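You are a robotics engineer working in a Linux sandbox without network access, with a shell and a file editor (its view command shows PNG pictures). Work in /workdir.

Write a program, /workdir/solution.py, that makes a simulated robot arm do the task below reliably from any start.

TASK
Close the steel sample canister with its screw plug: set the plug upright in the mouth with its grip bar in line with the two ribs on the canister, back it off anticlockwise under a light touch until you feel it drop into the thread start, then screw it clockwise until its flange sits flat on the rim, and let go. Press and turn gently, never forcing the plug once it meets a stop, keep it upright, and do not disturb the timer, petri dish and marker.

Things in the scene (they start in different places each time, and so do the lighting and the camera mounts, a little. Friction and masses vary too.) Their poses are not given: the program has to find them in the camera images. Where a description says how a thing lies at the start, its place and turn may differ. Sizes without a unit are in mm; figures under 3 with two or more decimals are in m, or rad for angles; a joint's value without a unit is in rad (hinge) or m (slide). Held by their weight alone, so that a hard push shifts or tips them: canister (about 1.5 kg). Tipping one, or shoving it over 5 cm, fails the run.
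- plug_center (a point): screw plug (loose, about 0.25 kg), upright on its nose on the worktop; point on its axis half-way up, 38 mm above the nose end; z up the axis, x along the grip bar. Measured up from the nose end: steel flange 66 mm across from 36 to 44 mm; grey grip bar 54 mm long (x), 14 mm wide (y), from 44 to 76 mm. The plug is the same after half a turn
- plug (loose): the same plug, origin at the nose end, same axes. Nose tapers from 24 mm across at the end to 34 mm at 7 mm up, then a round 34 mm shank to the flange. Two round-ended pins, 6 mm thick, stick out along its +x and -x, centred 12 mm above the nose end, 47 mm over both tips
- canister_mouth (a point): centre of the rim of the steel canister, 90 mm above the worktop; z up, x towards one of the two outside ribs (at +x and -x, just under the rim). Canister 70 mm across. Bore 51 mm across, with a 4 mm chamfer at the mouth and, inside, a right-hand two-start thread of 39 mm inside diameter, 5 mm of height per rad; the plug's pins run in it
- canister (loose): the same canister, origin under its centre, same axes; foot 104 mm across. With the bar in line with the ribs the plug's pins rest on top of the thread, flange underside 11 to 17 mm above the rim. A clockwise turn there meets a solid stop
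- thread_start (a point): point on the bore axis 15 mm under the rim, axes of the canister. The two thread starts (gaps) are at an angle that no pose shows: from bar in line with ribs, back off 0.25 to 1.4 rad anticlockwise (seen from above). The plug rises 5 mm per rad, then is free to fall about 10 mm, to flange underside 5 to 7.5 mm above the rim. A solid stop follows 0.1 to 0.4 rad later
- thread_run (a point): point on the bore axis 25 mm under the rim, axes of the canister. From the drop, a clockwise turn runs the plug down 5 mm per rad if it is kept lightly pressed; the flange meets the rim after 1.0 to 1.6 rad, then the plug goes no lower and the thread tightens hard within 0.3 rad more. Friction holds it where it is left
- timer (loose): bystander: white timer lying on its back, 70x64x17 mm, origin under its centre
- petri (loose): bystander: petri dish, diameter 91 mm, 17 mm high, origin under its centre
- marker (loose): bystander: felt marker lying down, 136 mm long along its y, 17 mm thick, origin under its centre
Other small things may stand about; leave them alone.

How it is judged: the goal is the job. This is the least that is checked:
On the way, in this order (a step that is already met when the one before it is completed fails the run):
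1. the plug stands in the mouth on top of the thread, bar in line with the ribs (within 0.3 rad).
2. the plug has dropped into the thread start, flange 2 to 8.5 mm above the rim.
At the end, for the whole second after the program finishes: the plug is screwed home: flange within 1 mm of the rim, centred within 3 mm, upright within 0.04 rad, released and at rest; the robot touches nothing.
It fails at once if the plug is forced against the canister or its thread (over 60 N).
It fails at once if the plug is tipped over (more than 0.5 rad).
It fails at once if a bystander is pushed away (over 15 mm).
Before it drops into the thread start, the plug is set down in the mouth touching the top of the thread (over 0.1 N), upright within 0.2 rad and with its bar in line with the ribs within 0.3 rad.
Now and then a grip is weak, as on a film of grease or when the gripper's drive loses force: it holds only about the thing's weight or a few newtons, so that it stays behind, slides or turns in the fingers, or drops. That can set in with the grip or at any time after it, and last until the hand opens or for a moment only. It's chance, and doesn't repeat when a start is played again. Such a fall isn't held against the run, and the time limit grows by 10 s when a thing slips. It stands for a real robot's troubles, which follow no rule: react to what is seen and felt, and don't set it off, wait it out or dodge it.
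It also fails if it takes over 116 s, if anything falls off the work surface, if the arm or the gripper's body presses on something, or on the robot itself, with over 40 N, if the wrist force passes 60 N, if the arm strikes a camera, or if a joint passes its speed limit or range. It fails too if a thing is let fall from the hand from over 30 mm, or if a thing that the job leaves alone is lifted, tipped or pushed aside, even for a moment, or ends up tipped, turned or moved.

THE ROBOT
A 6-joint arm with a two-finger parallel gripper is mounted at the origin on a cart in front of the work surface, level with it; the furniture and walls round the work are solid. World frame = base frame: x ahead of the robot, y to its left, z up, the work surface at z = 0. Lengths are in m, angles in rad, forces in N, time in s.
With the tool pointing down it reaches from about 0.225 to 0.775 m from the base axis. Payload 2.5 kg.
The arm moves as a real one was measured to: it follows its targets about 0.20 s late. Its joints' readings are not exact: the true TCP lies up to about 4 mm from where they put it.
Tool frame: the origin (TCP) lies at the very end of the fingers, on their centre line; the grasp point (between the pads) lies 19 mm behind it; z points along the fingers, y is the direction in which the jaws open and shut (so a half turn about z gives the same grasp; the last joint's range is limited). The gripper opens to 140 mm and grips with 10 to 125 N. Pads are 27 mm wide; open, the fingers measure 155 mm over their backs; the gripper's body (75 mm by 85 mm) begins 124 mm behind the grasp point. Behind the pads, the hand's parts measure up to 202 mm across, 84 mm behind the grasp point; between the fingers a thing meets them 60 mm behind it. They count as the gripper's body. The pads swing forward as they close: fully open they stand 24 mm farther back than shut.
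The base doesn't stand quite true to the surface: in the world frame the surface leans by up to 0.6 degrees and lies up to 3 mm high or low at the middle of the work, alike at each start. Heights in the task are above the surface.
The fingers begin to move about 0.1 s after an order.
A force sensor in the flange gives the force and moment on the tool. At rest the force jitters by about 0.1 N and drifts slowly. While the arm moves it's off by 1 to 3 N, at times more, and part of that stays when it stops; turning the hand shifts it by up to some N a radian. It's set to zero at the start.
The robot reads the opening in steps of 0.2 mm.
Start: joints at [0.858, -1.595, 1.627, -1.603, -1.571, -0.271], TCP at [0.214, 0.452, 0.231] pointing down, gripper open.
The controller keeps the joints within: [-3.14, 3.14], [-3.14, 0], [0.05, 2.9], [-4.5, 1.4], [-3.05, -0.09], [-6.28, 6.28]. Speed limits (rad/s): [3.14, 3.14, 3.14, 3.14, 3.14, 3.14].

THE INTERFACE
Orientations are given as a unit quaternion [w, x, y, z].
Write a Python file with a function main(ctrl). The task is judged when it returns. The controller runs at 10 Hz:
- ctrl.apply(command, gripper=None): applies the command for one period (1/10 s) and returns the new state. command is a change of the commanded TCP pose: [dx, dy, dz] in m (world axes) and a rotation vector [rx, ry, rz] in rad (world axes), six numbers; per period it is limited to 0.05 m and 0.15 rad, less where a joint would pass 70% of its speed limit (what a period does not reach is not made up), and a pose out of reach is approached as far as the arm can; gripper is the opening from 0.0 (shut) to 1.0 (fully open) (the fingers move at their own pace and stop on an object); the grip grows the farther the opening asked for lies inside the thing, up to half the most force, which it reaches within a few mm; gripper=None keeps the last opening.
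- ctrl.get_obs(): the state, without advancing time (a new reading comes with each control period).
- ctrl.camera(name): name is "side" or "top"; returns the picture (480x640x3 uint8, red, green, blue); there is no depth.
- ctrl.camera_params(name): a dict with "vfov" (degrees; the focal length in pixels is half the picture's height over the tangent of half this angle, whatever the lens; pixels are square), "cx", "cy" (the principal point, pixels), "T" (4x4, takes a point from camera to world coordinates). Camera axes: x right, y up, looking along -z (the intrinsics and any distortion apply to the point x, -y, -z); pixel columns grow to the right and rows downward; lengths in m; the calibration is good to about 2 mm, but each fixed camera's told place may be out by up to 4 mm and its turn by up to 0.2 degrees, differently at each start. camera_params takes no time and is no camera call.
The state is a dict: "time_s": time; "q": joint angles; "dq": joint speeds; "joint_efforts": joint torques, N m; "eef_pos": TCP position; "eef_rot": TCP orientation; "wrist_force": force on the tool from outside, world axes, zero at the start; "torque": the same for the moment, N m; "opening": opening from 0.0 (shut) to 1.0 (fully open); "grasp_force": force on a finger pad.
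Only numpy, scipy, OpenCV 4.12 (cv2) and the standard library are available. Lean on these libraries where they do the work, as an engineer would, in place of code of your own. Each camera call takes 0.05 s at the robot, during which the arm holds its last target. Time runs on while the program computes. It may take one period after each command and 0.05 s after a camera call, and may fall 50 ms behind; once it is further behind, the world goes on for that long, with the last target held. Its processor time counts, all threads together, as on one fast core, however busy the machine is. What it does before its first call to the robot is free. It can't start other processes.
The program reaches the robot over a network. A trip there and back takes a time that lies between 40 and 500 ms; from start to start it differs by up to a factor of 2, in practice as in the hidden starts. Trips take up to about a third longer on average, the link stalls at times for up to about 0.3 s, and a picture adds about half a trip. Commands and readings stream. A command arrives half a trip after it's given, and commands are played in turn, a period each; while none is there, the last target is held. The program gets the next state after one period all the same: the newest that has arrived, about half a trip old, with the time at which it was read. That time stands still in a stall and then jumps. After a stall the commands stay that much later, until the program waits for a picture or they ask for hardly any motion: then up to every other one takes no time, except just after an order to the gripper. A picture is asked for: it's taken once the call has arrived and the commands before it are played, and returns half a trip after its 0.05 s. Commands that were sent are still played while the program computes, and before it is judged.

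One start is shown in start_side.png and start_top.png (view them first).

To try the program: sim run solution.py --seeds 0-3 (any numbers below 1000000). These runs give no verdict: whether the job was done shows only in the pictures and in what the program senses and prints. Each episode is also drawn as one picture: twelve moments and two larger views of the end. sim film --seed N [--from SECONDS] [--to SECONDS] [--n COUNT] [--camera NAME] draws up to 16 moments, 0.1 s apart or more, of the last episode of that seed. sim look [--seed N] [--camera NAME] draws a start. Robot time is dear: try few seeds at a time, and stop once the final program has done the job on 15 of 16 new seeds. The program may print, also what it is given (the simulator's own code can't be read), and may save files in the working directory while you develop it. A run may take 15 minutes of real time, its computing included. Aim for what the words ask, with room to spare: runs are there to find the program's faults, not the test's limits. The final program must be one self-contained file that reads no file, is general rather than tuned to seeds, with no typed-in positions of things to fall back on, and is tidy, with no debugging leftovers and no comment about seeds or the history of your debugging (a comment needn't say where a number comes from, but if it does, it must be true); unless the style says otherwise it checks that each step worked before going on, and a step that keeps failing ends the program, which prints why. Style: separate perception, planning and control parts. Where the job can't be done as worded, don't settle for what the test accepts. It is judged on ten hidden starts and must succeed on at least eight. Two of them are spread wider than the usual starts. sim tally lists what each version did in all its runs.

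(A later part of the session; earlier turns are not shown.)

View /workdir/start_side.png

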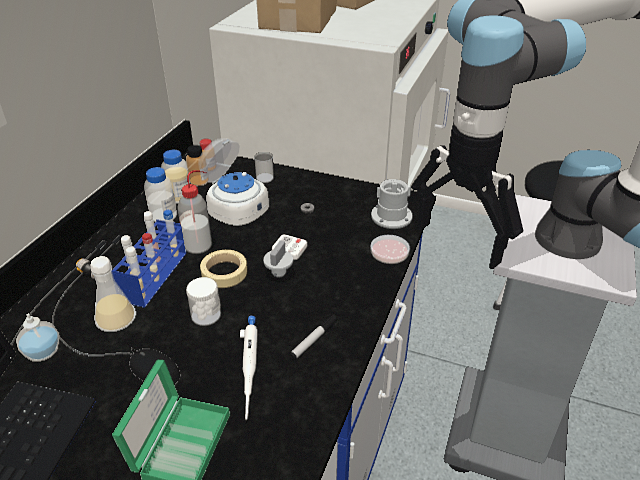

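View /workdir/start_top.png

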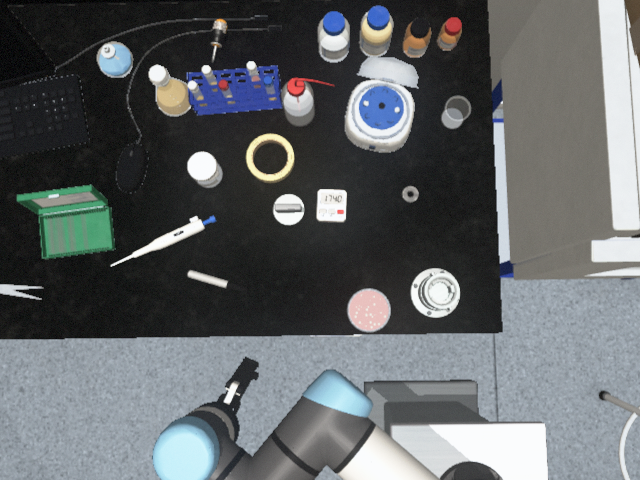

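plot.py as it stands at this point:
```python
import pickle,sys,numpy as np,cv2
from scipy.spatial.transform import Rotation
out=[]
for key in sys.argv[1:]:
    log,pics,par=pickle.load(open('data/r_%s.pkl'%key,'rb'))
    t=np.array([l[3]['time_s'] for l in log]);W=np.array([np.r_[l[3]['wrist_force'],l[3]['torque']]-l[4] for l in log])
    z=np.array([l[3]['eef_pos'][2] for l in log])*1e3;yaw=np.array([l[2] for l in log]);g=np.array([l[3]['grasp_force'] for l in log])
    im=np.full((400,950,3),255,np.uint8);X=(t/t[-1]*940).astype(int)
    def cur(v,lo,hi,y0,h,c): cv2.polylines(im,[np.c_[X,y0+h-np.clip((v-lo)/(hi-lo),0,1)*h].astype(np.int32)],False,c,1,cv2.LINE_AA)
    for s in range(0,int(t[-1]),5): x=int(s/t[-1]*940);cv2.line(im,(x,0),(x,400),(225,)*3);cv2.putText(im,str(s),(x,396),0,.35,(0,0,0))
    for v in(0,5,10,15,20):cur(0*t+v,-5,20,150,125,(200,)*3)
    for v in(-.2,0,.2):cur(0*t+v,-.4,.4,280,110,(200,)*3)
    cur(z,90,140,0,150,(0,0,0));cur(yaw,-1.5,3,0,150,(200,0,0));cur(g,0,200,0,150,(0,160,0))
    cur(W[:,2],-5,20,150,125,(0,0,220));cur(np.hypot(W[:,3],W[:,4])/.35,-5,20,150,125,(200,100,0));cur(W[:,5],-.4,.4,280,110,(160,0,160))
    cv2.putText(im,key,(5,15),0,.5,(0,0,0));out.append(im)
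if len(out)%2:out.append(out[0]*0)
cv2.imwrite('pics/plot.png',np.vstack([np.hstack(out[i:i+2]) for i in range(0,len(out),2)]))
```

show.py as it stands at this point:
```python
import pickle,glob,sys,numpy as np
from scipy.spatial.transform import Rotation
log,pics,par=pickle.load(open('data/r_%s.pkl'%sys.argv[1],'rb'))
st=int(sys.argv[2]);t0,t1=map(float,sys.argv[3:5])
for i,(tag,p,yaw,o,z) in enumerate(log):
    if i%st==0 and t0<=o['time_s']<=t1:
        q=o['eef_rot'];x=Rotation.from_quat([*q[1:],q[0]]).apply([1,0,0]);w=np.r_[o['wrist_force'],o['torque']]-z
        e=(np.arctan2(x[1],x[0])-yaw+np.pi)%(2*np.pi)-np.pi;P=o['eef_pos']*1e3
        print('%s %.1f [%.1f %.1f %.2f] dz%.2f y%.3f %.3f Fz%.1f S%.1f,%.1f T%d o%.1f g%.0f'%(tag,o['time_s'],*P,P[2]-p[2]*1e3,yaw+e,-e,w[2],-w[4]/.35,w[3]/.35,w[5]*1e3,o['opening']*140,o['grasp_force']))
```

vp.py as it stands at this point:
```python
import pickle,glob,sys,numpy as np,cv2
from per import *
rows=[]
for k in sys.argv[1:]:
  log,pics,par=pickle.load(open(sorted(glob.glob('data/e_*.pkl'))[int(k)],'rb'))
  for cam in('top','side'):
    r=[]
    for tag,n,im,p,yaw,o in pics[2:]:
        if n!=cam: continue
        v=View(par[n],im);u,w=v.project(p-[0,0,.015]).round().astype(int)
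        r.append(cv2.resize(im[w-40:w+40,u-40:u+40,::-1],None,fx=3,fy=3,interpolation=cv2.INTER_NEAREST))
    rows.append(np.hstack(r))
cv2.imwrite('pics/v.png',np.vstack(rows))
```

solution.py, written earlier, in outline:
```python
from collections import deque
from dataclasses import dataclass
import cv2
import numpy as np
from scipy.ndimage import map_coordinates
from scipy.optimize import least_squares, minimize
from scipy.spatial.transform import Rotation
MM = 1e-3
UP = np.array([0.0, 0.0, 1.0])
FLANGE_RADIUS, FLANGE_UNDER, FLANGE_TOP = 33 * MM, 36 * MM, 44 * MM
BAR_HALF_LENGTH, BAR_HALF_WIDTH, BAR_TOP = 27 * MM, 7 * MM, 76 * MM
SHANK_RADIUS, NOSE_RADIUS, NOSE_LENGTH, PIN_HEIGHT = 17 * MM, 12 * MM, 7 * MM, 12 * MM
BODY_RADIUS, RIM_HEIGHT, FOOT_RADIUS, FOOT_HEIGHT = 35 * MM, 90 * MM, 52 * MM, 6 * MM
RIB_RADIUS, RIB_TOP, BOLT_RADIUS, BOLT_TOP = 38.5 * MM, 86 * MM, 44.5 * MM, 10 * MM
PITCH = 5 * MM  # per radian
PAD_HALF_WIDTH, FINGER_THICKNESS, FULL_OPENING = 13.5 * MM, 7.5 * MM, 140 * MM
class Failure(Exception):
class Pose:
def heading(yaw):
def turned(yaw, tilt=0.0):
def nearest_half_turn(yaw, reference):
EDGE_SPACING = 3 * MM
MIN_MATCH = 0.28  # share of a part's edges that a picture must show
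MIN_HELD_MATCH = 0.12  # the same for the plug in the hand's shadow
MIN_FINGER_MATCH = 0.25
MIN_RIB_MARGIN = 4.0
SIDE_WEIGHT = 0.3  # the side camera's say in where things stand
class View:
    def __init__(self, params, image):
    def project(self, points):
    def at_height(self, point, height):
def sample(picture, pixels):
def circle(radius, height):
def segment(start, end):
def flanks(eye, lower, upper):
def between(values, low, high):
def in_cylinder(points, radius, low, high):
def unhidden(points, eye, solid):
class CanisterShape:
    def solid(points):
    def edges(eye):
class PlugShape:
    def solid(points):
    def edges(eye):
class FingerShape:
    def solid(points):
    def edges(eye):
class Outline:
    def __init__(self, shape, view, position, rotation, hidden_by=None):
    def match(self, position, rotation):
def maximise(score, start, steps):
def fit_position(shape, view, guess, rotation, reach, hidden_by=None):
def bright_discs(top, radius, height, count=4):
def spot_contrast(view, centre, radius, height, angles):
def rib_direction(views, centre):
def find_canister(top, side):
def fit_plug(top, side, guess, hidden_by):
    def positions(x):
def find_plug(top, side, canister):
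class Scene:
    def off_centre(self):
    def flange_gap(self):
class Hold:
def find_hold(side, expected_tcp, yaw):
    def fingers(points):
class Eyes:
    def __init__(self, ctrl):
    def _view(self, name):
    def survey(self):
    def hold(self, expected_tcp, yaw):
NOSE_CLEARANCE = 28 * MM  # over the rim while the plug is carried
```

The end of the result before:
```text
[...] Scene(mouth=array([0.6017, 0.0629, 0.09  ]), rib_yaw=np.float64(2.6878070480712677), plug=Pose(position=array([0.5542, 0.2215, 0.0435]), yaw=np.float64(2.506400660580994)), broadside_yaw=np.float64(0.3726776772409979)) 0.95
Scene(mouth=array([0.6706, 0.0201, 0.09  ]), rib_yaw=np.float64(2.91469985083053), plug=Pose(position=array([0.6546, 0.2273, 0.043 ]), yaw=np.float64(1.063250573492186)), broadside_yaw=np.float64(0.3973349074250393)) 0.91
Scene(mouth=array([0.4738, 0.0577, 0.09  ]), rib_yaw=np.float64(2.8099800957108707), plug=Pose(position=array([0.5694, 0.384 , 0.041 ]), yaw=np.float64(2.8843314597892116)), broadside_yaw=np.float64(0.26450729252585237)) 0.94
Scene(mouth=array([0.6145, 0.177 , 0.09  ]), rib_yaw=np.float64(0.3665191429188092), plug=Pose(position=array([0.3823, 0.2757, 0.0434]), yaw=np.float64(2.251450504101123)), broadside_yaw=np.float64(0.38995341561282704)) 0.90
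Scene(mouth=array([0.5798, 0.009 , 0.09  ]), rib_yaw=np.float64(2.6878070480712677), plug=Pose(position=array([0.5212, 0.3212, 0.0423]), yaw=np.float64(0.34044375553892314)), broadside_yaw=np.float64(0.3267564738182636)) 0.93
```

```bash
cd /workdir; cat solution.py <(sed '/#EXTRA/r extra.py' wrap.py) > dev.py; sim run dev.py --seeds 0-3 | tee last.txt; python3 plot.py $(awk '/key/{print $2}' last.txt)
```

View /workdir/pics/plot.png

```text
seed 0: ran (71.15 s, 2.05 s of it while the program computed)
  peaks (forces smoothed over 0.04 s; joint_speed as a share of its limit): {'wrist_N': 7.96, 'joint_speed': 0.3}
  printed:
        Scene(mouth=array([0.5794, 0.0878, 0.09  ]), rib_yaw=np.float64(2.670353755551324), plug=Pose(position=array([0.5041, 0.4632, 0.0428]), yaw=np.float64(0.12152863325793901)), broadside_yaw=np.float64(0.3660939552349171))
      pick_up t=9.8 gap=-55.2 yaw=0.12 lvl=5.8 [0.5045 0.4635]
        Hold(pins=array([0.5802, 0.0865, 0.1215]), offset=np.float64(-0.0005250179384792829), slide=np.float64(0.0024999999999999996), tilt=np.float64(-0.0007818106571230287))
      set_down t=27.9 gap=11.9 yaw=-0.47 lvl=5.8 [0.5785 0.0896]
      back_off t=42.5 gap=6.7 yaw=0.70 lvl=5.8 [0.5775 0.0891]
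      screw_home t=53.4 gap=0.3 yaw=-0.49 lvl=5.8 [0.5777 0.0895]
      withdraw t=67.7 gap=127.4 yaw=0.83 lvl=5.8 [0.2688 0.3983]
    giving up: cannot find the plug standing upright
    key 77966
seed 1: ran (19.82 s, 1.01 s of it while the program computed)
  peaks (forces smoothed over 0.04 s; joint_speed as a share of its limit): {'wrist_N': 9.67, 'joint_speed': 0.31}
  printed:
        Scene(mouth=array([0.547 , 0.2264, 0.09  ]), rib_yaw=np.float64(0.4363323129985824), plug=Pose(position=array([0.5348, 0.3744, 0.0434]), yaw=np.float64(1.7885045127601533)), broadside_yaw=np.float64(0.36710074647277124))
      pick_up t=18.1 gap=-49.5 yaw=1.79 lvl=0.0 [0.5349 0.3745]
    giving up: cannot get a firm grip on the bar
    key 69863
seed 2: ran (75.42 s, 1.93 s of it while the program computed)
  peaks (forces smoothed over 0.04 s; joint_speed as a share of its limit): {'wrist_N': 7.69, 'joint_speed': 0.28}
  printed:
        Scene(mouth=array([0.5929, 0.0988, 0.09  ]), rib_yaw=np.float64(2.7401669256310974), plug=Pose(position=array([0.619 , 0.295 , 0.0435]), yaw=np.float64(0.7674841133549476)), broadside_yaw=np.float64(0.3631894547683672))
      pick_up t=10.9 gap=-54.5 yaw=0.77 lvl=6.2 [0.6194 0.2951]
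        Hold(pins=array([0.5946, 0.0969, 0.1211]), offset=np.float64(0.0015902680571213185), slide=np.float64(0.0025), tilt=np.float64(-0.012804473103989775))
      set_down t=29.9 gap=12.4 yaw=-0.40 lvl=6.2 [0.5917 0.0986]
      back_off t=44.8 gap=5.8 yaw=0.57 lvl=6.2 [0.5911 0.0998]
      screw_home t=55.6 gap=0.0 yaw=-0.57 lvl=6.2 [0.5914 0.0976]
      withdraw t=72.0 gap=127.1 yaw=0.87 lvl=6.2 [0.2618 0.4078]
    giving up: cannot find the plug standing upright
    key 03123
seed 3: ran (71.13 s, 2.0 s of it while the program computed)
  peaks (forces smoothed over 0.04 s; joint_speed as a share of its limit): {'wrist_N': 9.36, 'joint_speed': 0.44}
  printed:
        Scene(mouth=array([0.5381, 0.0933, 0.09  ]), rib_yaw=np.float64(0.08726646259971647), plug=Pose(position=array([0.5052, 0.3162, 0.0419]), yaw=np.float64(2.0481346852127023)), broadside_yaw=np.float64(0.3383736899399671))
      pick_up t=10.9 gap=-56.1 yaw=-1.09 lvl=6.9 [0.5058 0.3163]
        Hold(pins=array([0.5354, 0.0795, 0.1203]), offset=np.float64(0.005015918256994634), slide=np.float64(0.0025), tilt=np.float64(-0.030757403748547203))
      set_down t=30.2 gap=13.5 yaw=0.09 lvl=6.9 [0.5413 0.1053]
      back_off t=40.9 gap=5.3 yaw=0.67 lvl=6.9 [0.5408 0.1076]
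      screw_home t=51.8 gap=-1.1 yaw=-0.50 lvl=6.9 [0.5416 0.1015]
      withdraw t=67.5 gap=126.3 yaw=0.85 lvl=6.9 [0.2597 0.4035]
        Scene(mouth=array([0.5381, 0.0941, 0.09  ]), rib_yaw=np.float64(0.08726646259971647), plug=Pose(position=array([0.5375, 0.0954, 0.0959]), yaw=np.float64(2.262136166130036)), broadside_yaw=np.float64(0.3386128363722313))
    closed: flange seen -2.1 mm over the rim, 1.5 mm off centre
    key 12433
seed 0 drawn, picture: /workdir/pics/film_22_0.png
seed 1 drawn, picture: /workdir/pics/film_22_1.png
seed 2 drawn, picture: /workdir/pics/film_22_2.png
seed 3 drawn, picture: /workdir/pics/film_22_3.png
4 run
```

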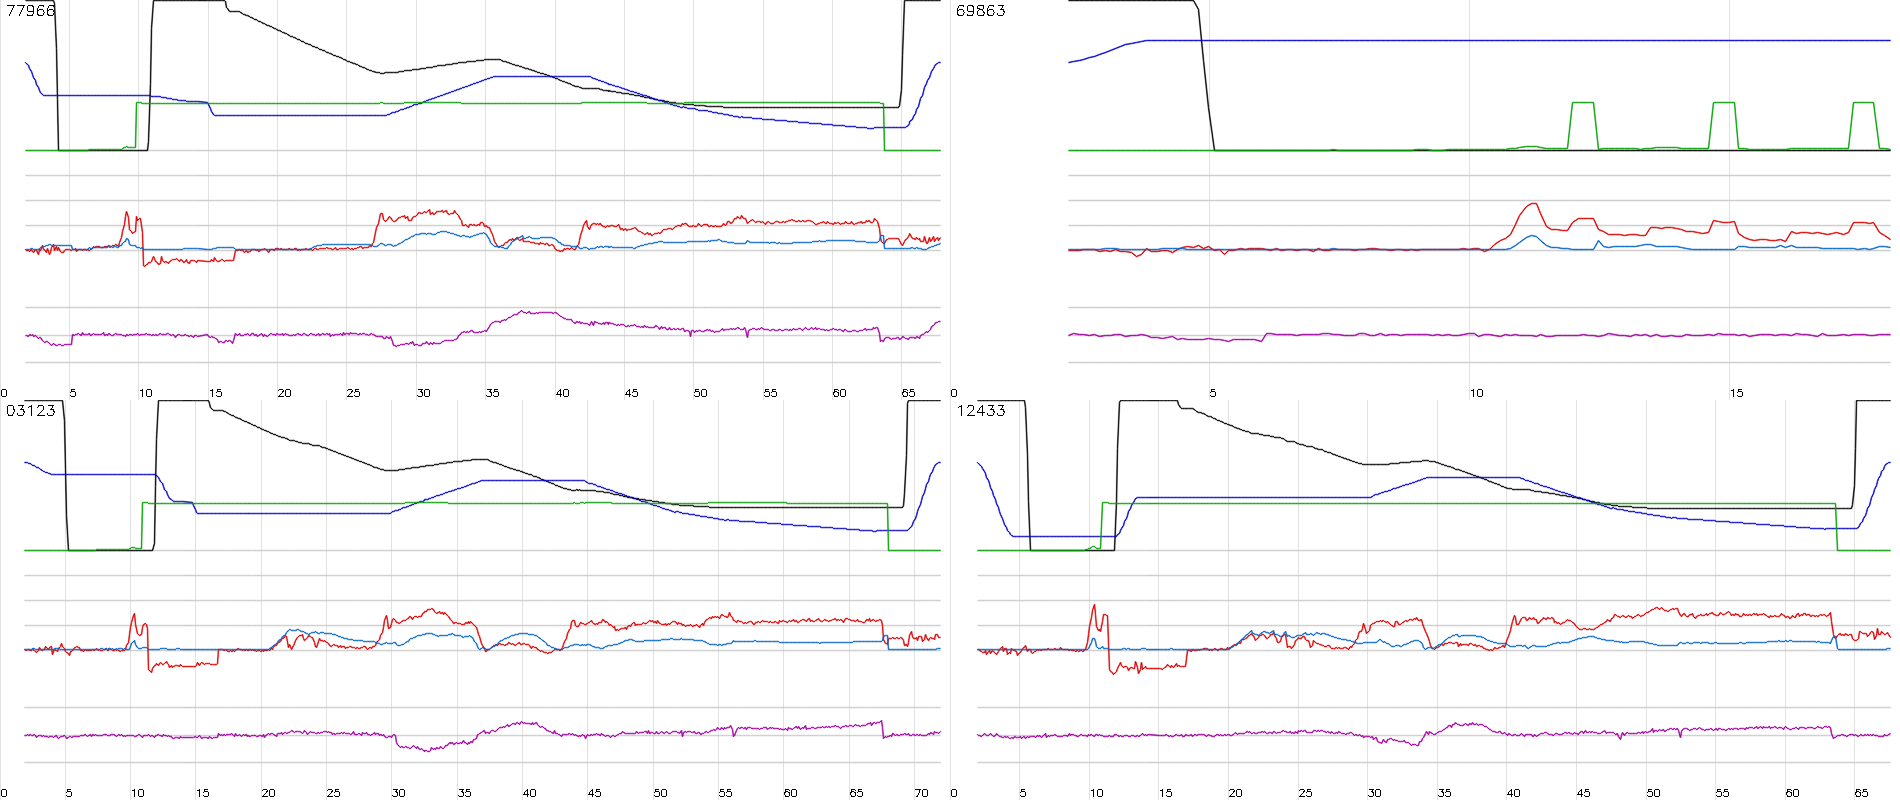

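```bash
cd /workdir; python3 show.py 12433 5 18 65; python3 show.py 77966 6 33 64; python3 show.py 69863 2 10 13
```

```bash
cd /workdir; cat > vp.py <<'E'
import pickle,sys
from solution import *
rows=[]
for key in sys.argv[1:]:
    log,pics,par=pickle.load(open('data/r_%s.pkl'%key,'rb'))
    c,_=find_canister(View(par['top'],pics[0][2]),View(par['side'],pics[1][2]));r=[]
    for tag,n,im,o in pics[2:]:
        v=View(par[n],im);u,w=v.project(c+[0,0,.14 if tag=='hold' else .08]).round().astype(int)
        r.append(cv2.resize(im[w-36:w+36,u-36:u+36,::-1],None,fx=5,fy=5,interpolation=cv2.INTER_NEAREST))
    rows.append(np.hstack((r+[r[0]*0]*5)[:5]))
cv2.imwrite('pics/v.png',np.vstack(rows))
E
python3 vp.py 77966 03123 12433
```

View /workdir/pics/v.png

```text
set_d/touch 18.1 [540.4 107.5 135.61] dz0.79 y0.087 0.000 Fz0.1 S0.0,0.0 T1 o11.7 g62
set_d/touch 18.6 [540.4 107.5 134.56] dz0.92 y0.087 0.000 Fz-0.0 S0.0,0.0 T-1 o11.7 g62
set_d/touch 19.1 [540.4 107.5 133.47] dz0.78 y0.087 0.000 Fz0.1 S0.0,0.0 T1 o11.7 g62
set_d/touch 19.6 [540.3 107.6 132.51] dz0.76 y0.087 -0.000 Fz0.1 S0.0,0.0 T-2 o11.7 g62
set_d/touch 20.1 [540.4 107.5 131.56] dz0.81 y0.087 0.000 Fz0.4 S-0.0,-0.3 T-3 o11.7 g62
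set_d/touch 20.6 [540.4 107.4 130.63] dz0.84 y0.087 0.000 Fz1.0 S-0.2,-1.3 T7 o11.7 g62
set_d/touch 21.1 [540.5 107.2 129.76] dz0.89 y0.087 0.000 Fz2.1 S-0.4,-2.5 T10 o11.7 g62
set_d/touch 21.6 [540.5 107.0 128.93] dz0.14 y0.087 0.000 Fz3.3 S-0.6,-3.8 T12 o11.7 g62
set_d/touch 22.1 [540.5 106.9 128.75] dz0.93 y0.087 0.000 Fz2.6 S-0.2,-3.0 T21 o11.7 g62
set_d/touch 22.6 [540.5 106.6 128.04] dz0.27 y0.087 0.000 Fz3.0 S-0.5,-3.7 T26 o11.7 g62
set_d/touch 23.1 [540.5 106.5 127.88] dz0.23 y0.087 0.000 Fz3.1 S-0.5,-3.6 T11 o11.7 g62
set_d/touch 23.6 [540.4 106.4 127.45] dz1.02 y0.087 0.000 Fz1.4 S0.0,-2.9 T15 o11.7 g62
set_d/touch 24.1 [540.4 106.1 126.56] dz0.11 y0.087 0.000 Fz3.1 S-0.6,-3.7 T26 o11.7 g62
set_d/touch 24.6 [540.3 106.1 126.22] dz0.91 y0.087 0.000 Fz0.6 S-0.1,-2.5 T19 o11.7 g62
set_d/touch 25.1 [540.6 105.9 125.32] dz0.91 y0.087 0.000 Fz2.2 S0.9,-2.8 T28 o11.7 g62
set_d/touch 25.6 [540.7 105.8 124.60] dz0.40 y0.087 0.000 Fz1.9 S2.1,-2.3 T21 o11.7 g62
set_d/touch 26.1 [540.7 105.8 124.33] dz0.83 y0.087 0.000 Fz1.8 S2.3,-1.9 T29 o11.7 g62
set_d/touch 26.6 [540.9 105.7 123.50] dz0.98 y0.087 0.000 Fz1.1 S2.7,-1.7 T33 o11.7 g62
set_d/touch 27.1 [541.0 105.6 122.58] dz0.87 y0.087 0.000 Fz0.8 S2.6,-1.5 T23 o11.7 g62
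set_d/touch 27.6 [541.1 105.5 121.76] dz0.80 y0.087 0.000 Fz0.4 S2.2,-1.3 T13 o11.7 g62
set_d/touch 28.1 [541.1 105.5 120.95] dz0.79 y0.087 0.000 Fz0.4 S1.8,-1.1 T11 o11.7 g62
set_d/touch 28.6 [541.2 105.5 120.10] dz0.84 y0.087 0.000 Fz0.1 S1.6,-1.1 T9 o11.7 g62
set_d/touch 29.1 [541.2 105.4 119.27] dz0.82 y0.087 0.000 Fz1.9 S0.9,-1.1 T6 o11.7 g62
set_d/touch 29.6 [541.3 105.4 118.61] dz0.23 y0.087 0.000 Fz4.2 S-0.1,-1.3 T-6 o11.7 g62
set_d/touch 30.1 [541.3 105.3 118.46] dz0.30 y0.087 0.000 Fz4.0 S0.0,-1.5 T-13 o11.7 g62
back_ 30.6 [541.3 105.3 118.35] dz-0.09 y0.087 0.088 Fz5.6 S-0.4,-1.5 T-15 o11.7 g62
back_ 31.1 [541.2 105.7 118.56] dz-0.01 y0.162 0.071 Fz5.9 S-0.9,-1.3 T-36 o11.7 g62
back_ 31.6 [541.1 106.1 118.72] dz-0.02 y0.225 0.070 Fz5.1 S-0.8,-0.6 T-26 o11.7 g62
back_ 32.1 [541.0 106.5 118.87] dz-0.11 y0.289 0.077 Fz5.6 S-0.8,-0.3 T-43 o11.7 g62
back_ 32.6 [540.9 106.9 119.13] dz-0.08 y0.360 0.079 Fz5.6 S-1.0,0.3 T-39 o11.7 g62
back_ 33.1 [540.7 107.3 119.34] dz-0.10 y0.432 0.077 Fz6.1 S-1.3,1.0 T-73 o11.7 g62
back_ 33.6 [540.6 107.7 119.59] dz-0.03 y0.502 0.075 Fz5.9 S-1.4,1.2 T-73 o11.7 g62
back_ 34.1 [540.5 107.8 119.70] dz-0.10 y0.571 0.076 Fz3.7 S-0.1,-0.1 T9 o11.7 g62
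back_ 34.6 [540.1 108.1 119.63] dz0.73 y0.639 0.036 Fz0.3 S0.2,-0.2 T13 o11.7 g62
back_ 35.1 [540.0 108.1 118.84] dz0.80 y0.674 0.001 Fz0.7 S0.8,-0.7 T25 o11.7 g62
back_ 35.6 [540.2 108.0 118.08] dz0.82 y0.675 0.000 Fz1.3 S1.5,-1.5 T57 o11.7 g62
back_ 36.1 [540.2 107.9 117.36] dz0.85 y0.675 0.000 Fz1.4 S1.9,-2.0 T75 o11.7 g62
back_ 36.6 [540.3 107.9 116.54] dz0.85 y0.675 0.000 Fz1.2 S1.9,-2.0 T67 o11.7 g62
back_ 37.1 [540.4 107.8 115.77] dz0.90 y0.675 0.000 Fz1.2 S1.9,-2.2 T73 o11.7 g62
back_ 37.6 [540.4 107.7 114.89] dz0.78 y0.675 0.000 Fz1.0 S1.8,-2.2 T79 o11.7 g62
back_ 38.1 [540.5 107.6 114.11] dz0.86 y0.675 0.000 Fz0.7 S1.7,-2.0 T73 o11.7 g62
back_/touch 38.6 [540.5 107.5 113.17] dz0.80 y0.675 0.000 Fz0.2 S1.4,-1.4 T53 o11.7 g62
back_/touch 39.1 [540.5 107.6 112.25] dz0.83 y0.675 0.000 Fz0.5 S1.2,-0.9 T26 o11.7 g62
back_/touch 39.6 [540.5 107.6 111.29] dz0.80 y0.675 0.000 Fz0.6 S1.1,-0.7 T10 o11.7 g62
back_/touch 40.1 [540.6 107.6 110.51] dz0.89 y0.675 0.000 Fz2.8 S0.5,-0.7 T12 o11.7 g62
back_/touch 40.6 [540.8 107.6 110.14] dz0.34 y0.675 0.000 Fz6.5 S0.1,-0.8 T4 o11.7 g62
screw 41.1 [540.8 107.6 110.16] dz0.53 y0.675 -0.044 Fz6.5 S0.1,-0.8 T0 o11.7 g62
screw 41.6 [541.0 107.5 110.02] dz0.74 y0.640 -0.073 Fz6.4 S0.4,-0.3 T0 o11.7 g62
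screw 42.1 [541.2 107.2 109.60] dz0.75 y0.571 -0.078 Fz6.0 S0.6,-0.5 T-8 o11.7 g62
screw 42.6 [541.3 106.8 109.21] dz0.73 y0.497 -0.078 Fz6.4 S0.5,-0.5 T10 o11.7 g62
screw 43.1 [541.6 106.5 108.87] dz0.68 y0.425 -0.076 Fz6.3 S0.7,-0.8 T0 o11.7 g62
screw 43.6 [541.7 106.1 108.49] dz0.71 y0.357 -0.073 Fz5.4 S0.9,-1.1 T10 o11.7 g62
screw 44.1 [541.8 105.8 108.12] dz0.78 y0.290 -0.077 Fz5.4 S0.8,-1.2 T17 o11.7 g62
screw 44.6 [541.9 105.4 107.73] dz0.66 y0.218 -0.077 Fz5.7 S0.7,-1.6 T11 o11.7 g62
screw 45.1 [541.8 105.0 107.25] dz0.69 y0.150 -0.078 Fz4.2 S0.6,-2.2 T1 o11.7 g62
screw 45.6 [541.8 104.5 106.75] dz0.75 y0.079 -0.076 Fz4.2 S0.2,-2.5 T35 o11.7 g62
screw 46.1 [541.8 104.1 106.18] dz0.72 y0.009 -0.075 Fz4.2 S-0.2,-2.8 T25 o11.7 g62
screw 46.6 [541.8 103.7 105.68] dz0.69 y-0.059 -0.077 Fz4.8 S-0.0,-2.3 T9 o11.7 g62
screw 47.1 [541.8 103.3 105.24] dz0.70 y-0.130 -0.076 Fz5.8 S-0.2,-2.0 T7 o11.7 g62
screw 47.6 [541.9 102.9 104.89] dz0.55 y-0.200 -0.039 Fz6.6 S-0.2,-1.9 T17 o11.7 g62
screw 48.1 [541.8 102.6 104.63] dz0.56 y-0.246 -0.047 Fz6.6 S0.1,-1.5 T-34 o11.7 g62
screw 48.6 [541.8 102.4 104.44] dz0.56 y-0.287 -0.037 Fz6.8 S0.1,-1.6 T20 o11.7 g62
screw 49.1 [541.7 102.2 104.26] dz0.52 y-0.319 -0.035 Fz6.8 S0.1,-1.7 T10 o11.7 g62
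screw 49.6 [541.7 102.1 104.13] dz0.59 y-0.350 -0.038 Fz6.6 S0.1,-1.7 T12 o11.7 g62
screw 50.1 [541.6 101.9 103.95] dz0.51 y-0.385 -0.040 Fz7.5 S0.0,-1.5 T16 o11.7 g63
screw 50.6 [541.6 101.8 103.89] dz0.55 y-0.422 -0.039 Fz8.3 S0.1,-1.1 T30 o11.7 g63
screw 51.1 [541.6 101.7 103.86] dz0.59 y-0.456 -0.038 Fz8.6 S0.4,-0.8 T35 o11.7 g63
screw 51.6 [541.5 101.5 103.81] dz0.58 y-0.491 -0.038 Fz7.7 S0.5,-0.7 T39 o11.7 g63
probe 52.1 [541.5 101.4 103.80] dz0.42 y-0.526 -0.013 Fz8.3 S0.8,-0.6 T42 o11.7 g63
probe 52.6 [541.4 101.3 103.81] dz0.47 y-0.537 -0.015 Fz7.0 S1.1,-0.8 T41 o11.7 g62
probe 53.1 [541.4 101.2 103.78] dz0.36 y-0.553 -0.019 Fz7.1 S1.1,-0.8 T35 o11.7 g62
probe 53.6 [541.4 101.1 103.85] dz0.47 y-0.571 -0.018 Fz6.6 S1.2,-0.8 T39 o11.7 g62
probe 54.1 [541.3 101.1 103.81] dz0.44 y-0.587 -0.016 Fz7.0 S1.2,-0.9 T42 o11.7 g62
probe 54.6 [541.3 101.0 103.83] dz0.45 y-0.602 -0.016 Fz7.3 S1.1,-0.9 T49 o11.7 g62
probe 55.1 [541.2 101.0 103.81] dz0.42 y-0.617 -0.017 Fz6.9 S1.0,-0.9 T32 o11.7 g62
probe 55.6 [541.1 100.9 103.83] dz0.43 y-0.632 -0.017 Fz7.1 S1.0,-0.9 T40 o11.7 g62
probe 56.1 [541.1 100.9 103.85] dz0.51 y-0.648 -0.018 Fz6.9 S1.0,-1.0 T43 o11.7 g62
probe 56.6 [541.1 100.8 103.85] dz0.50 y-0.664 -0.017 Fz7.1 S0.9,-1.0 T42 o11.7 g62
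probe 57.1 [541.0 100.7 103.82] dz0.44 y-0.679 -0.016 Fz6.9 S0.9,-1.1 T39 o11.7 g62
probe 57.6 [541.0 100.6 103.84] dz0.47 y-0.694 -0.017 Fz7.2 S0.9,-1.1 T57 o11.7 g62
probe 58.1 [540.9 100.6 103.83] dz0.47 y-0.710 -0.017 Fz7.1 S1.0,-1.2 T52 o11.7 g62
probe 58.6 [540.9 100.5 103.80] dz0.42 y-0.725 -0.017 Fz6.9 S1.1,-1.2 T52 o11.7 g62
probe 59.1 [540.9 100.4 103.83] dz0.44 y-0.741 -0.017 Fz6.7 S1.1,-1.3 T57 o11.7 g62
probe 59.6 [540.8 100.3 103.83] dz0.40 y-0.756 -0.017 Fz6.9 S1.2,-1.4 T54 o11.7 g62
probe 60.1 [540.7 100.2 103.80] dz0.40 y-0.772 -0.017 Fz6.8 S1.2,-1.3 T50 o11.7 g62
probe 60.6 [540.7 100.2 103.84] dz0.43 y-0.787 -0.017 Fz6.6 S1.1,-1.3 T47 o11.7 g62
probe 61.1 [540.7 100.1 103.81] dz0.44 y-0.803 -0.017 Fz7.1 S1.2,-1.2 T56 o11.7 g62
probe 61.6 [540.6 100.1 103.82] dz0.42 y-0.818 -0.018 Fz7.1 S1.2,-1.1 T57 o11.7 g62
probe 62.1 [540.6 100.0 103.84] dz0.48 y-0.834 -0.017 Fz6.8 S1.2,-1.1 T49 o11.7 g62
probe 62.6 [540.5 100.0 103.83] dz0.45 y-0.850 -0.017 Fz6.9 S1.0,-1.1 T50 o11.7 g62
withd 63.1 [540.5 99.9 103.83] dz-0.00 y-0.865 0.009 Fz7.0 S0.9,-1.2 T59 o11.7 g62
withd 63.6 [540.3 99.8 103.87] dz0.04 y-0.857 0.001 Fz2.4 S2.2,-1.6 T-15 o11.7 g62
withd 64.1 [540.0 100.0 103.82] dz-0.00 y-0.856 0.000 Fz3.2 S-0.1,-0.0 T2 o38.6 g0
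withd 64.6 [540.0 100.1 103.82] dz-50.14 y-0.856 -0.000 Fz3.2 S-0.1,-0.0 T5 o49.9 g0
back_ 33.0 [577.3 89.3 119.04] dz-0.03 y0.245 0.076 Fz6.8 S-2.8,0.4 T-2 o11.7 g63
back_ 33.7 [577.1 89.5 119.37] dz-0.01 y0.337 0.074 Fz4.7 S-1.4,2.3 T22 o11.7 g62
back_ 34.3 [577.0 89.6 119.64] dz-0.07 y0.428 0.075 Fz4.9 S-1.4,2.7 T19 o11.7 g62
back_ 34.9 [577.0 89.7 119.98] dz-0.05 y0.519 0.074 Fz5.3 S-1.7,3.0 T24 o11.7 g62
back_ 35.5 [576.9 89.6 120.18] dz-0.13 y0.608 0.076 Fz3.1 S-0.4,0.9 T87 o11.7 g62
back_ 36.0 [576.8 89.6 120.01] dz0.78 y0.692 0.007 Fz0.7 S-0.2,0.7 T90 o11.7 g62
back_ 36.7 [577.0 89.4 119.03] dz0.84 y0.698 0.000 Fz1.9 S0.7,-0.3 T125 o11.7 g62
back_ 37.3 [577.1 89.2 118.15] dz0.85 y0.698 0.000 Fz2.4 S1.7,-1.5 T148 o11.7 g62
back_ 37.9 [577.1 89.2 117.30] dz0.86 y0.698 0.000 Fz1.8 S1.7,-1.6 T162 o11.7 g62
back_ 38.5 [577.2 89.1 116.36] dz0.83 y0.698 0.000 Fz1.6 S1.6,-1.6 T155 o11.7 g62
back_ 39.1 [577.3 89.0 115.50] dz0.85 y0.698 0.000 Fz1.4 S1.8,-1.7 T162 o11.7 g62
back_ 39.6 [577.4 88.9 114.57] dz0.86 y0.698 0.000 Fz0.9 S1.8,-1.7 T165 o11.7 g62
back_/touch 40.3 [577.3 88.9 113.47] dz0.77 y0.698 0.000 Fz-0.0 S1.2,-0.9 T149 o11.7 g62
back_/touch 40.9 [577.3 89.0 112.37] dz0.80 y0.698 0.000 Fz0.2 S0.8,-0.1 T112 o11.7 g62
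back_/touch 41.5 [577.3 89.1 111.30] dz0.82 y0.698 0.000 Fz0.1 S0.8,0.2 T85 o11.7 g62
back_/touch 42.1 [577.4 89.1 110.53] dz0.26 y0.698 0.000 Fz4.8 S-0.4,0.3 T84 o11.7 g63
screw 42.7 [577.4 89.1 110.44] dz0.39 y0.698 -0.022 Fz5.1 S-0.2,0.2 T97 o11.7 g63
screw 43.3 [577.5 89.1 110.20] dz0.66 y0.652 -0.070 Fz5.3 S0.1,0.6 T80 o11.7 g63
screw 43.9 [577.4 89.2 109.66] dz0.67 y0.560 -0.072 Fz4.7 S0.1,0.6 T78 o11.7 g63
screw 44.5 [577.4 89.2 109.26] dz0.65 y0.481 -0.075 Fz4.8 S0.3,0.4 T71 o11.7 g63
screw 45.0 [577.4 89.2 108.83] dz0.69 y0.401 -0.076 Fz4.3 S0.5,0.0 T62 o11.7 g63
screw 45.7 [577.4 89.3 108.37] dz0.73 y0.319 -0.077 Fz4.3 S0.3,-0.1 T72 o11.7 g63
screw 46.2 [577.3 89.2 107.83] dz0.73 y0.238 -0.078 Fz3.6 S0.2,-0.9 T64 o11.7 g63
screw 46.9 [577.3 89.2 107.22] dz0.67 y0.155 -0.075 Fz3.3 S0.3,-1.3 T56 o11.7 g63
screw 47.5 [577.2 89.2 106.62] dz0.67 y0.075 -0.077 Fz3.5 S0.1,-1.7 T54 o11.7 g63
screw 48.1 [577.3 89.2 106.12] dz0.68 y-0.007 -0.077 Fz4.1 S0.3,-1.5 T39 o11.7 g63
screw 48.7 [577.4 89.3 105.68] dz0.70 y-0.089 -0.076 Fz4.7 S0.5,-1.4 T42 o11.7 g63
screw 49.3 [577.5 89.3 105.27] dz0.52 y-0.170 -0.039 Fz5.2 S0.7,-1.4 T47 o11.7 g63
screw 49.9 [577.5 89.4 105.04] dz0.56 y-0.217 -0.044 Fz4.8 S1.0,-1.3 T32 o11.7 g63
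screw 50.5 [577.5 89.3 104.83] dz0.55 y-0.262 -0.042 Fz4.9 S0.8,-1.5 T31 o11.7 g63
screw 51.1 [577.5 89.3 104.62] dz0.54 y-0.305 -0.041 Fz4.7 S0.9,-1.6 T33 o11.7 g63
screw 51.7 [577.5 89.4 104.40] dz0.54 y-0.351 -0.039 Fz4.7 S1.1,-1.6 T21 o11.7 g63
screw 52.3 [577.6 89.4 104.28] dz0.58 y-0.398 -0.037 Fz4.9 S1.2,-1.1 T38 o11.7 g63
screw 52.9 [577.7 89.5 104.21] dz0.60 y-0.446 -0.038 Fz5.8 S1.3,-0.7 T50 o11.7 g63
probe 53.5 [577.7 89.5 104.12] dz0.42 y-0.494 -0.013 Fz6.9 S1.2,-0.5 T42 o11.7 g63
probe 54.1 [577.7 89.5 104.17] dz0.48 y-0.519 -0.015 Fz5.8 S1.4,-0.6 T38 o11.7 g63
probe 54.6 [577.7 89.5 104.20] dz0.46 y-0.542 -0.016 Fz5.7 S1.3,-0.8 T44 o11.7 g63
probe 55.3 [577.7 89.5 104.19] dz0.44 y-0.564 -0.016 Fz5.5 S1.2,-0.8 T41 o11.7 g63
probe 55.9 [577.7 89.5 104.17] dz0.44 y-0.585 -0.016 Fz5.6 S1.2,-0.8 T35 o11.7 g63
probe 56.5 [577.7 89.5 104.16] dz0.44 y-0.606 -0.016 Fz5.7 S1.0,-0.8 T31 o11.7 g63
probe 57.1 [577.7 89.5 104.17] dz0.44 y-0.628 -0.016 Fz6.2 S1.1,-0.9 T33 o11.7 g63
probe 57.7 [577.7 89.5 104.18] dz0.43 y-0.649 -0.017 Fz5.7 S1.1,-1.0 T44 o11.7 g63
probe 58.3 [577.8 89.5 104.21] dz0.45 y-0.670 -0.017 Fz5.9 S1.1,-1.1 T40 o11.7 g63
probe 58.9 [577.8 89.5 104.18] dz0.46 y-0.692 -0.017 Fz5.2 S1.2,-1.2 T38 o11.7 g63
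probe 59.5 [577.8 89.5 104.20] dz0.44 y-0.713 -0.016 Fz5.3 S1.2,-1.3 T33 o11.7 g63
probe 60.1 [577.9 89.5 104.22] dz0.51 y-0.735 -0.016 Fz5.1 S1.2,-1.4 T46 o11.7 g63
probe 60.7 [577.9 89.4 104.24] dz0.48 y-0.756 -0.016 Fz5.2 S1.2,-1.4 T30 o11.7 g63
probe 61.3 [577.9 89.4 104.21] dz0.46 y-0.778 -0.016 Fz5.2 S1.2,-1.5 T27 o11.7 g63
probe 61.9 [577.9 89.4 104.19] dz0.42 y-0.799 -0.015 Fz5.4 S1.1,-1.4 T24 o11.7 g63
probe 62.5 [578.0 89.4 104.20] dz0.43 y-0.820 -0.016 Fz5.9 S0.8,-1.3 T32 o11.7 g63
withd 63.0 [577.9 89.4 104.16] dz-0.01 y-0.841 0.004 Fz6.3 S0.6,-1.4 T46 o11.7 g63
withd 63.6 [577.9 89.4 104.29] dz0.13 y-0.839 0.001 Fz1.2 S2.2,-1.8 T-50 o11.7 g62
pick_/grip/touch 10.1 [534.8 374.5 49.33] dz0.88 y1.789 -0.000 Fz0.3 S0.0,-0.0 T7 o15.5 g0
pick_/grip/touch 10.3 [534.8 374.5 48.97] dz0.83 y1.789 -0.000 Fz-0.2 S0.0,0.0 T1 o15.5 g0
pick_/grip/touch 10.5 [534.9 374.5 48.77] dz0.99 y1.789 -0.000 Fz1.1 S-0.0,-0.1 T0 o15.5 g1
pick_/grip/touch 10.7 [535.0 374.5 48.69] dz1.02 y1.788 0.000 Fz2.4 S0.0,-0.2 T6 o15.5 g1
pick_/grip/touch 10.9 [535.1 374.5 48.57] dz0.30 y1.788 0.000 Fz5.0 S-0.7,-0.6 T0 o15.5 g3
pick_/grip/touch 11.1 [535.1 374.5 48.54] dz0.33 y1.789 -0.000 Fz8.7 S-2.1,-1.3 T-3 o15.5 g4
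pick_/grip/touch 11.3 [535.2 374.5 48.54] dz0.35 y1.788 0.000 Fz9.4 S-2.4,-1.4 T-9 o15.5 g5
pick_/grip 11.5 [535.1 374.5 48.58] dz0.39 y1.788 0.000 Fz4.8 S-0.6,-0.6 T-9 o15.5 g2
pick_/grip 11.7 [535.1 374.5 48.64] dz0.46 y1.788 0.000 Fz4.1 S-0.2,-0.4 T-3 o15.5 g2
pick_/grip 11.9 [535.1 374.5 48.59] dz0.41 y1.789 0.000 Fz3.8 S-0.0,-0.3 T-6 o15.5 g2
pick_/grip 12.1 [535.2 374.6 48.90] dz0.71 y1.788 0.000 Fz6.3 S-0.0,-0.1 T-1 o11.7 g63
pick_/grip 12.3 [535.2 374.6 48.93] dz0.74 y1.789 0.000 Fz6.3 S0.0,-0.0 T-5 o11.7 g63
pick_/grip 12.5 [535.0 374.5 48.59] dz0.40 y1.789 -0.000 Fz4.2 S-1.8,-0.4 T-8 o18.1 g1
pick_/grip 12.7 [534.9 374.5 48.46] dz0.28 y1.789 -0.000 Fz3.1 S-0.6,-0.1 T7 o23.9 g1
pick_/grip 12.9 [534.9 374.5 48.45] dz0.27 y1.789 -0.000 Fz3.1 S-0.6,-0.1 T0 o23.9 g1
```

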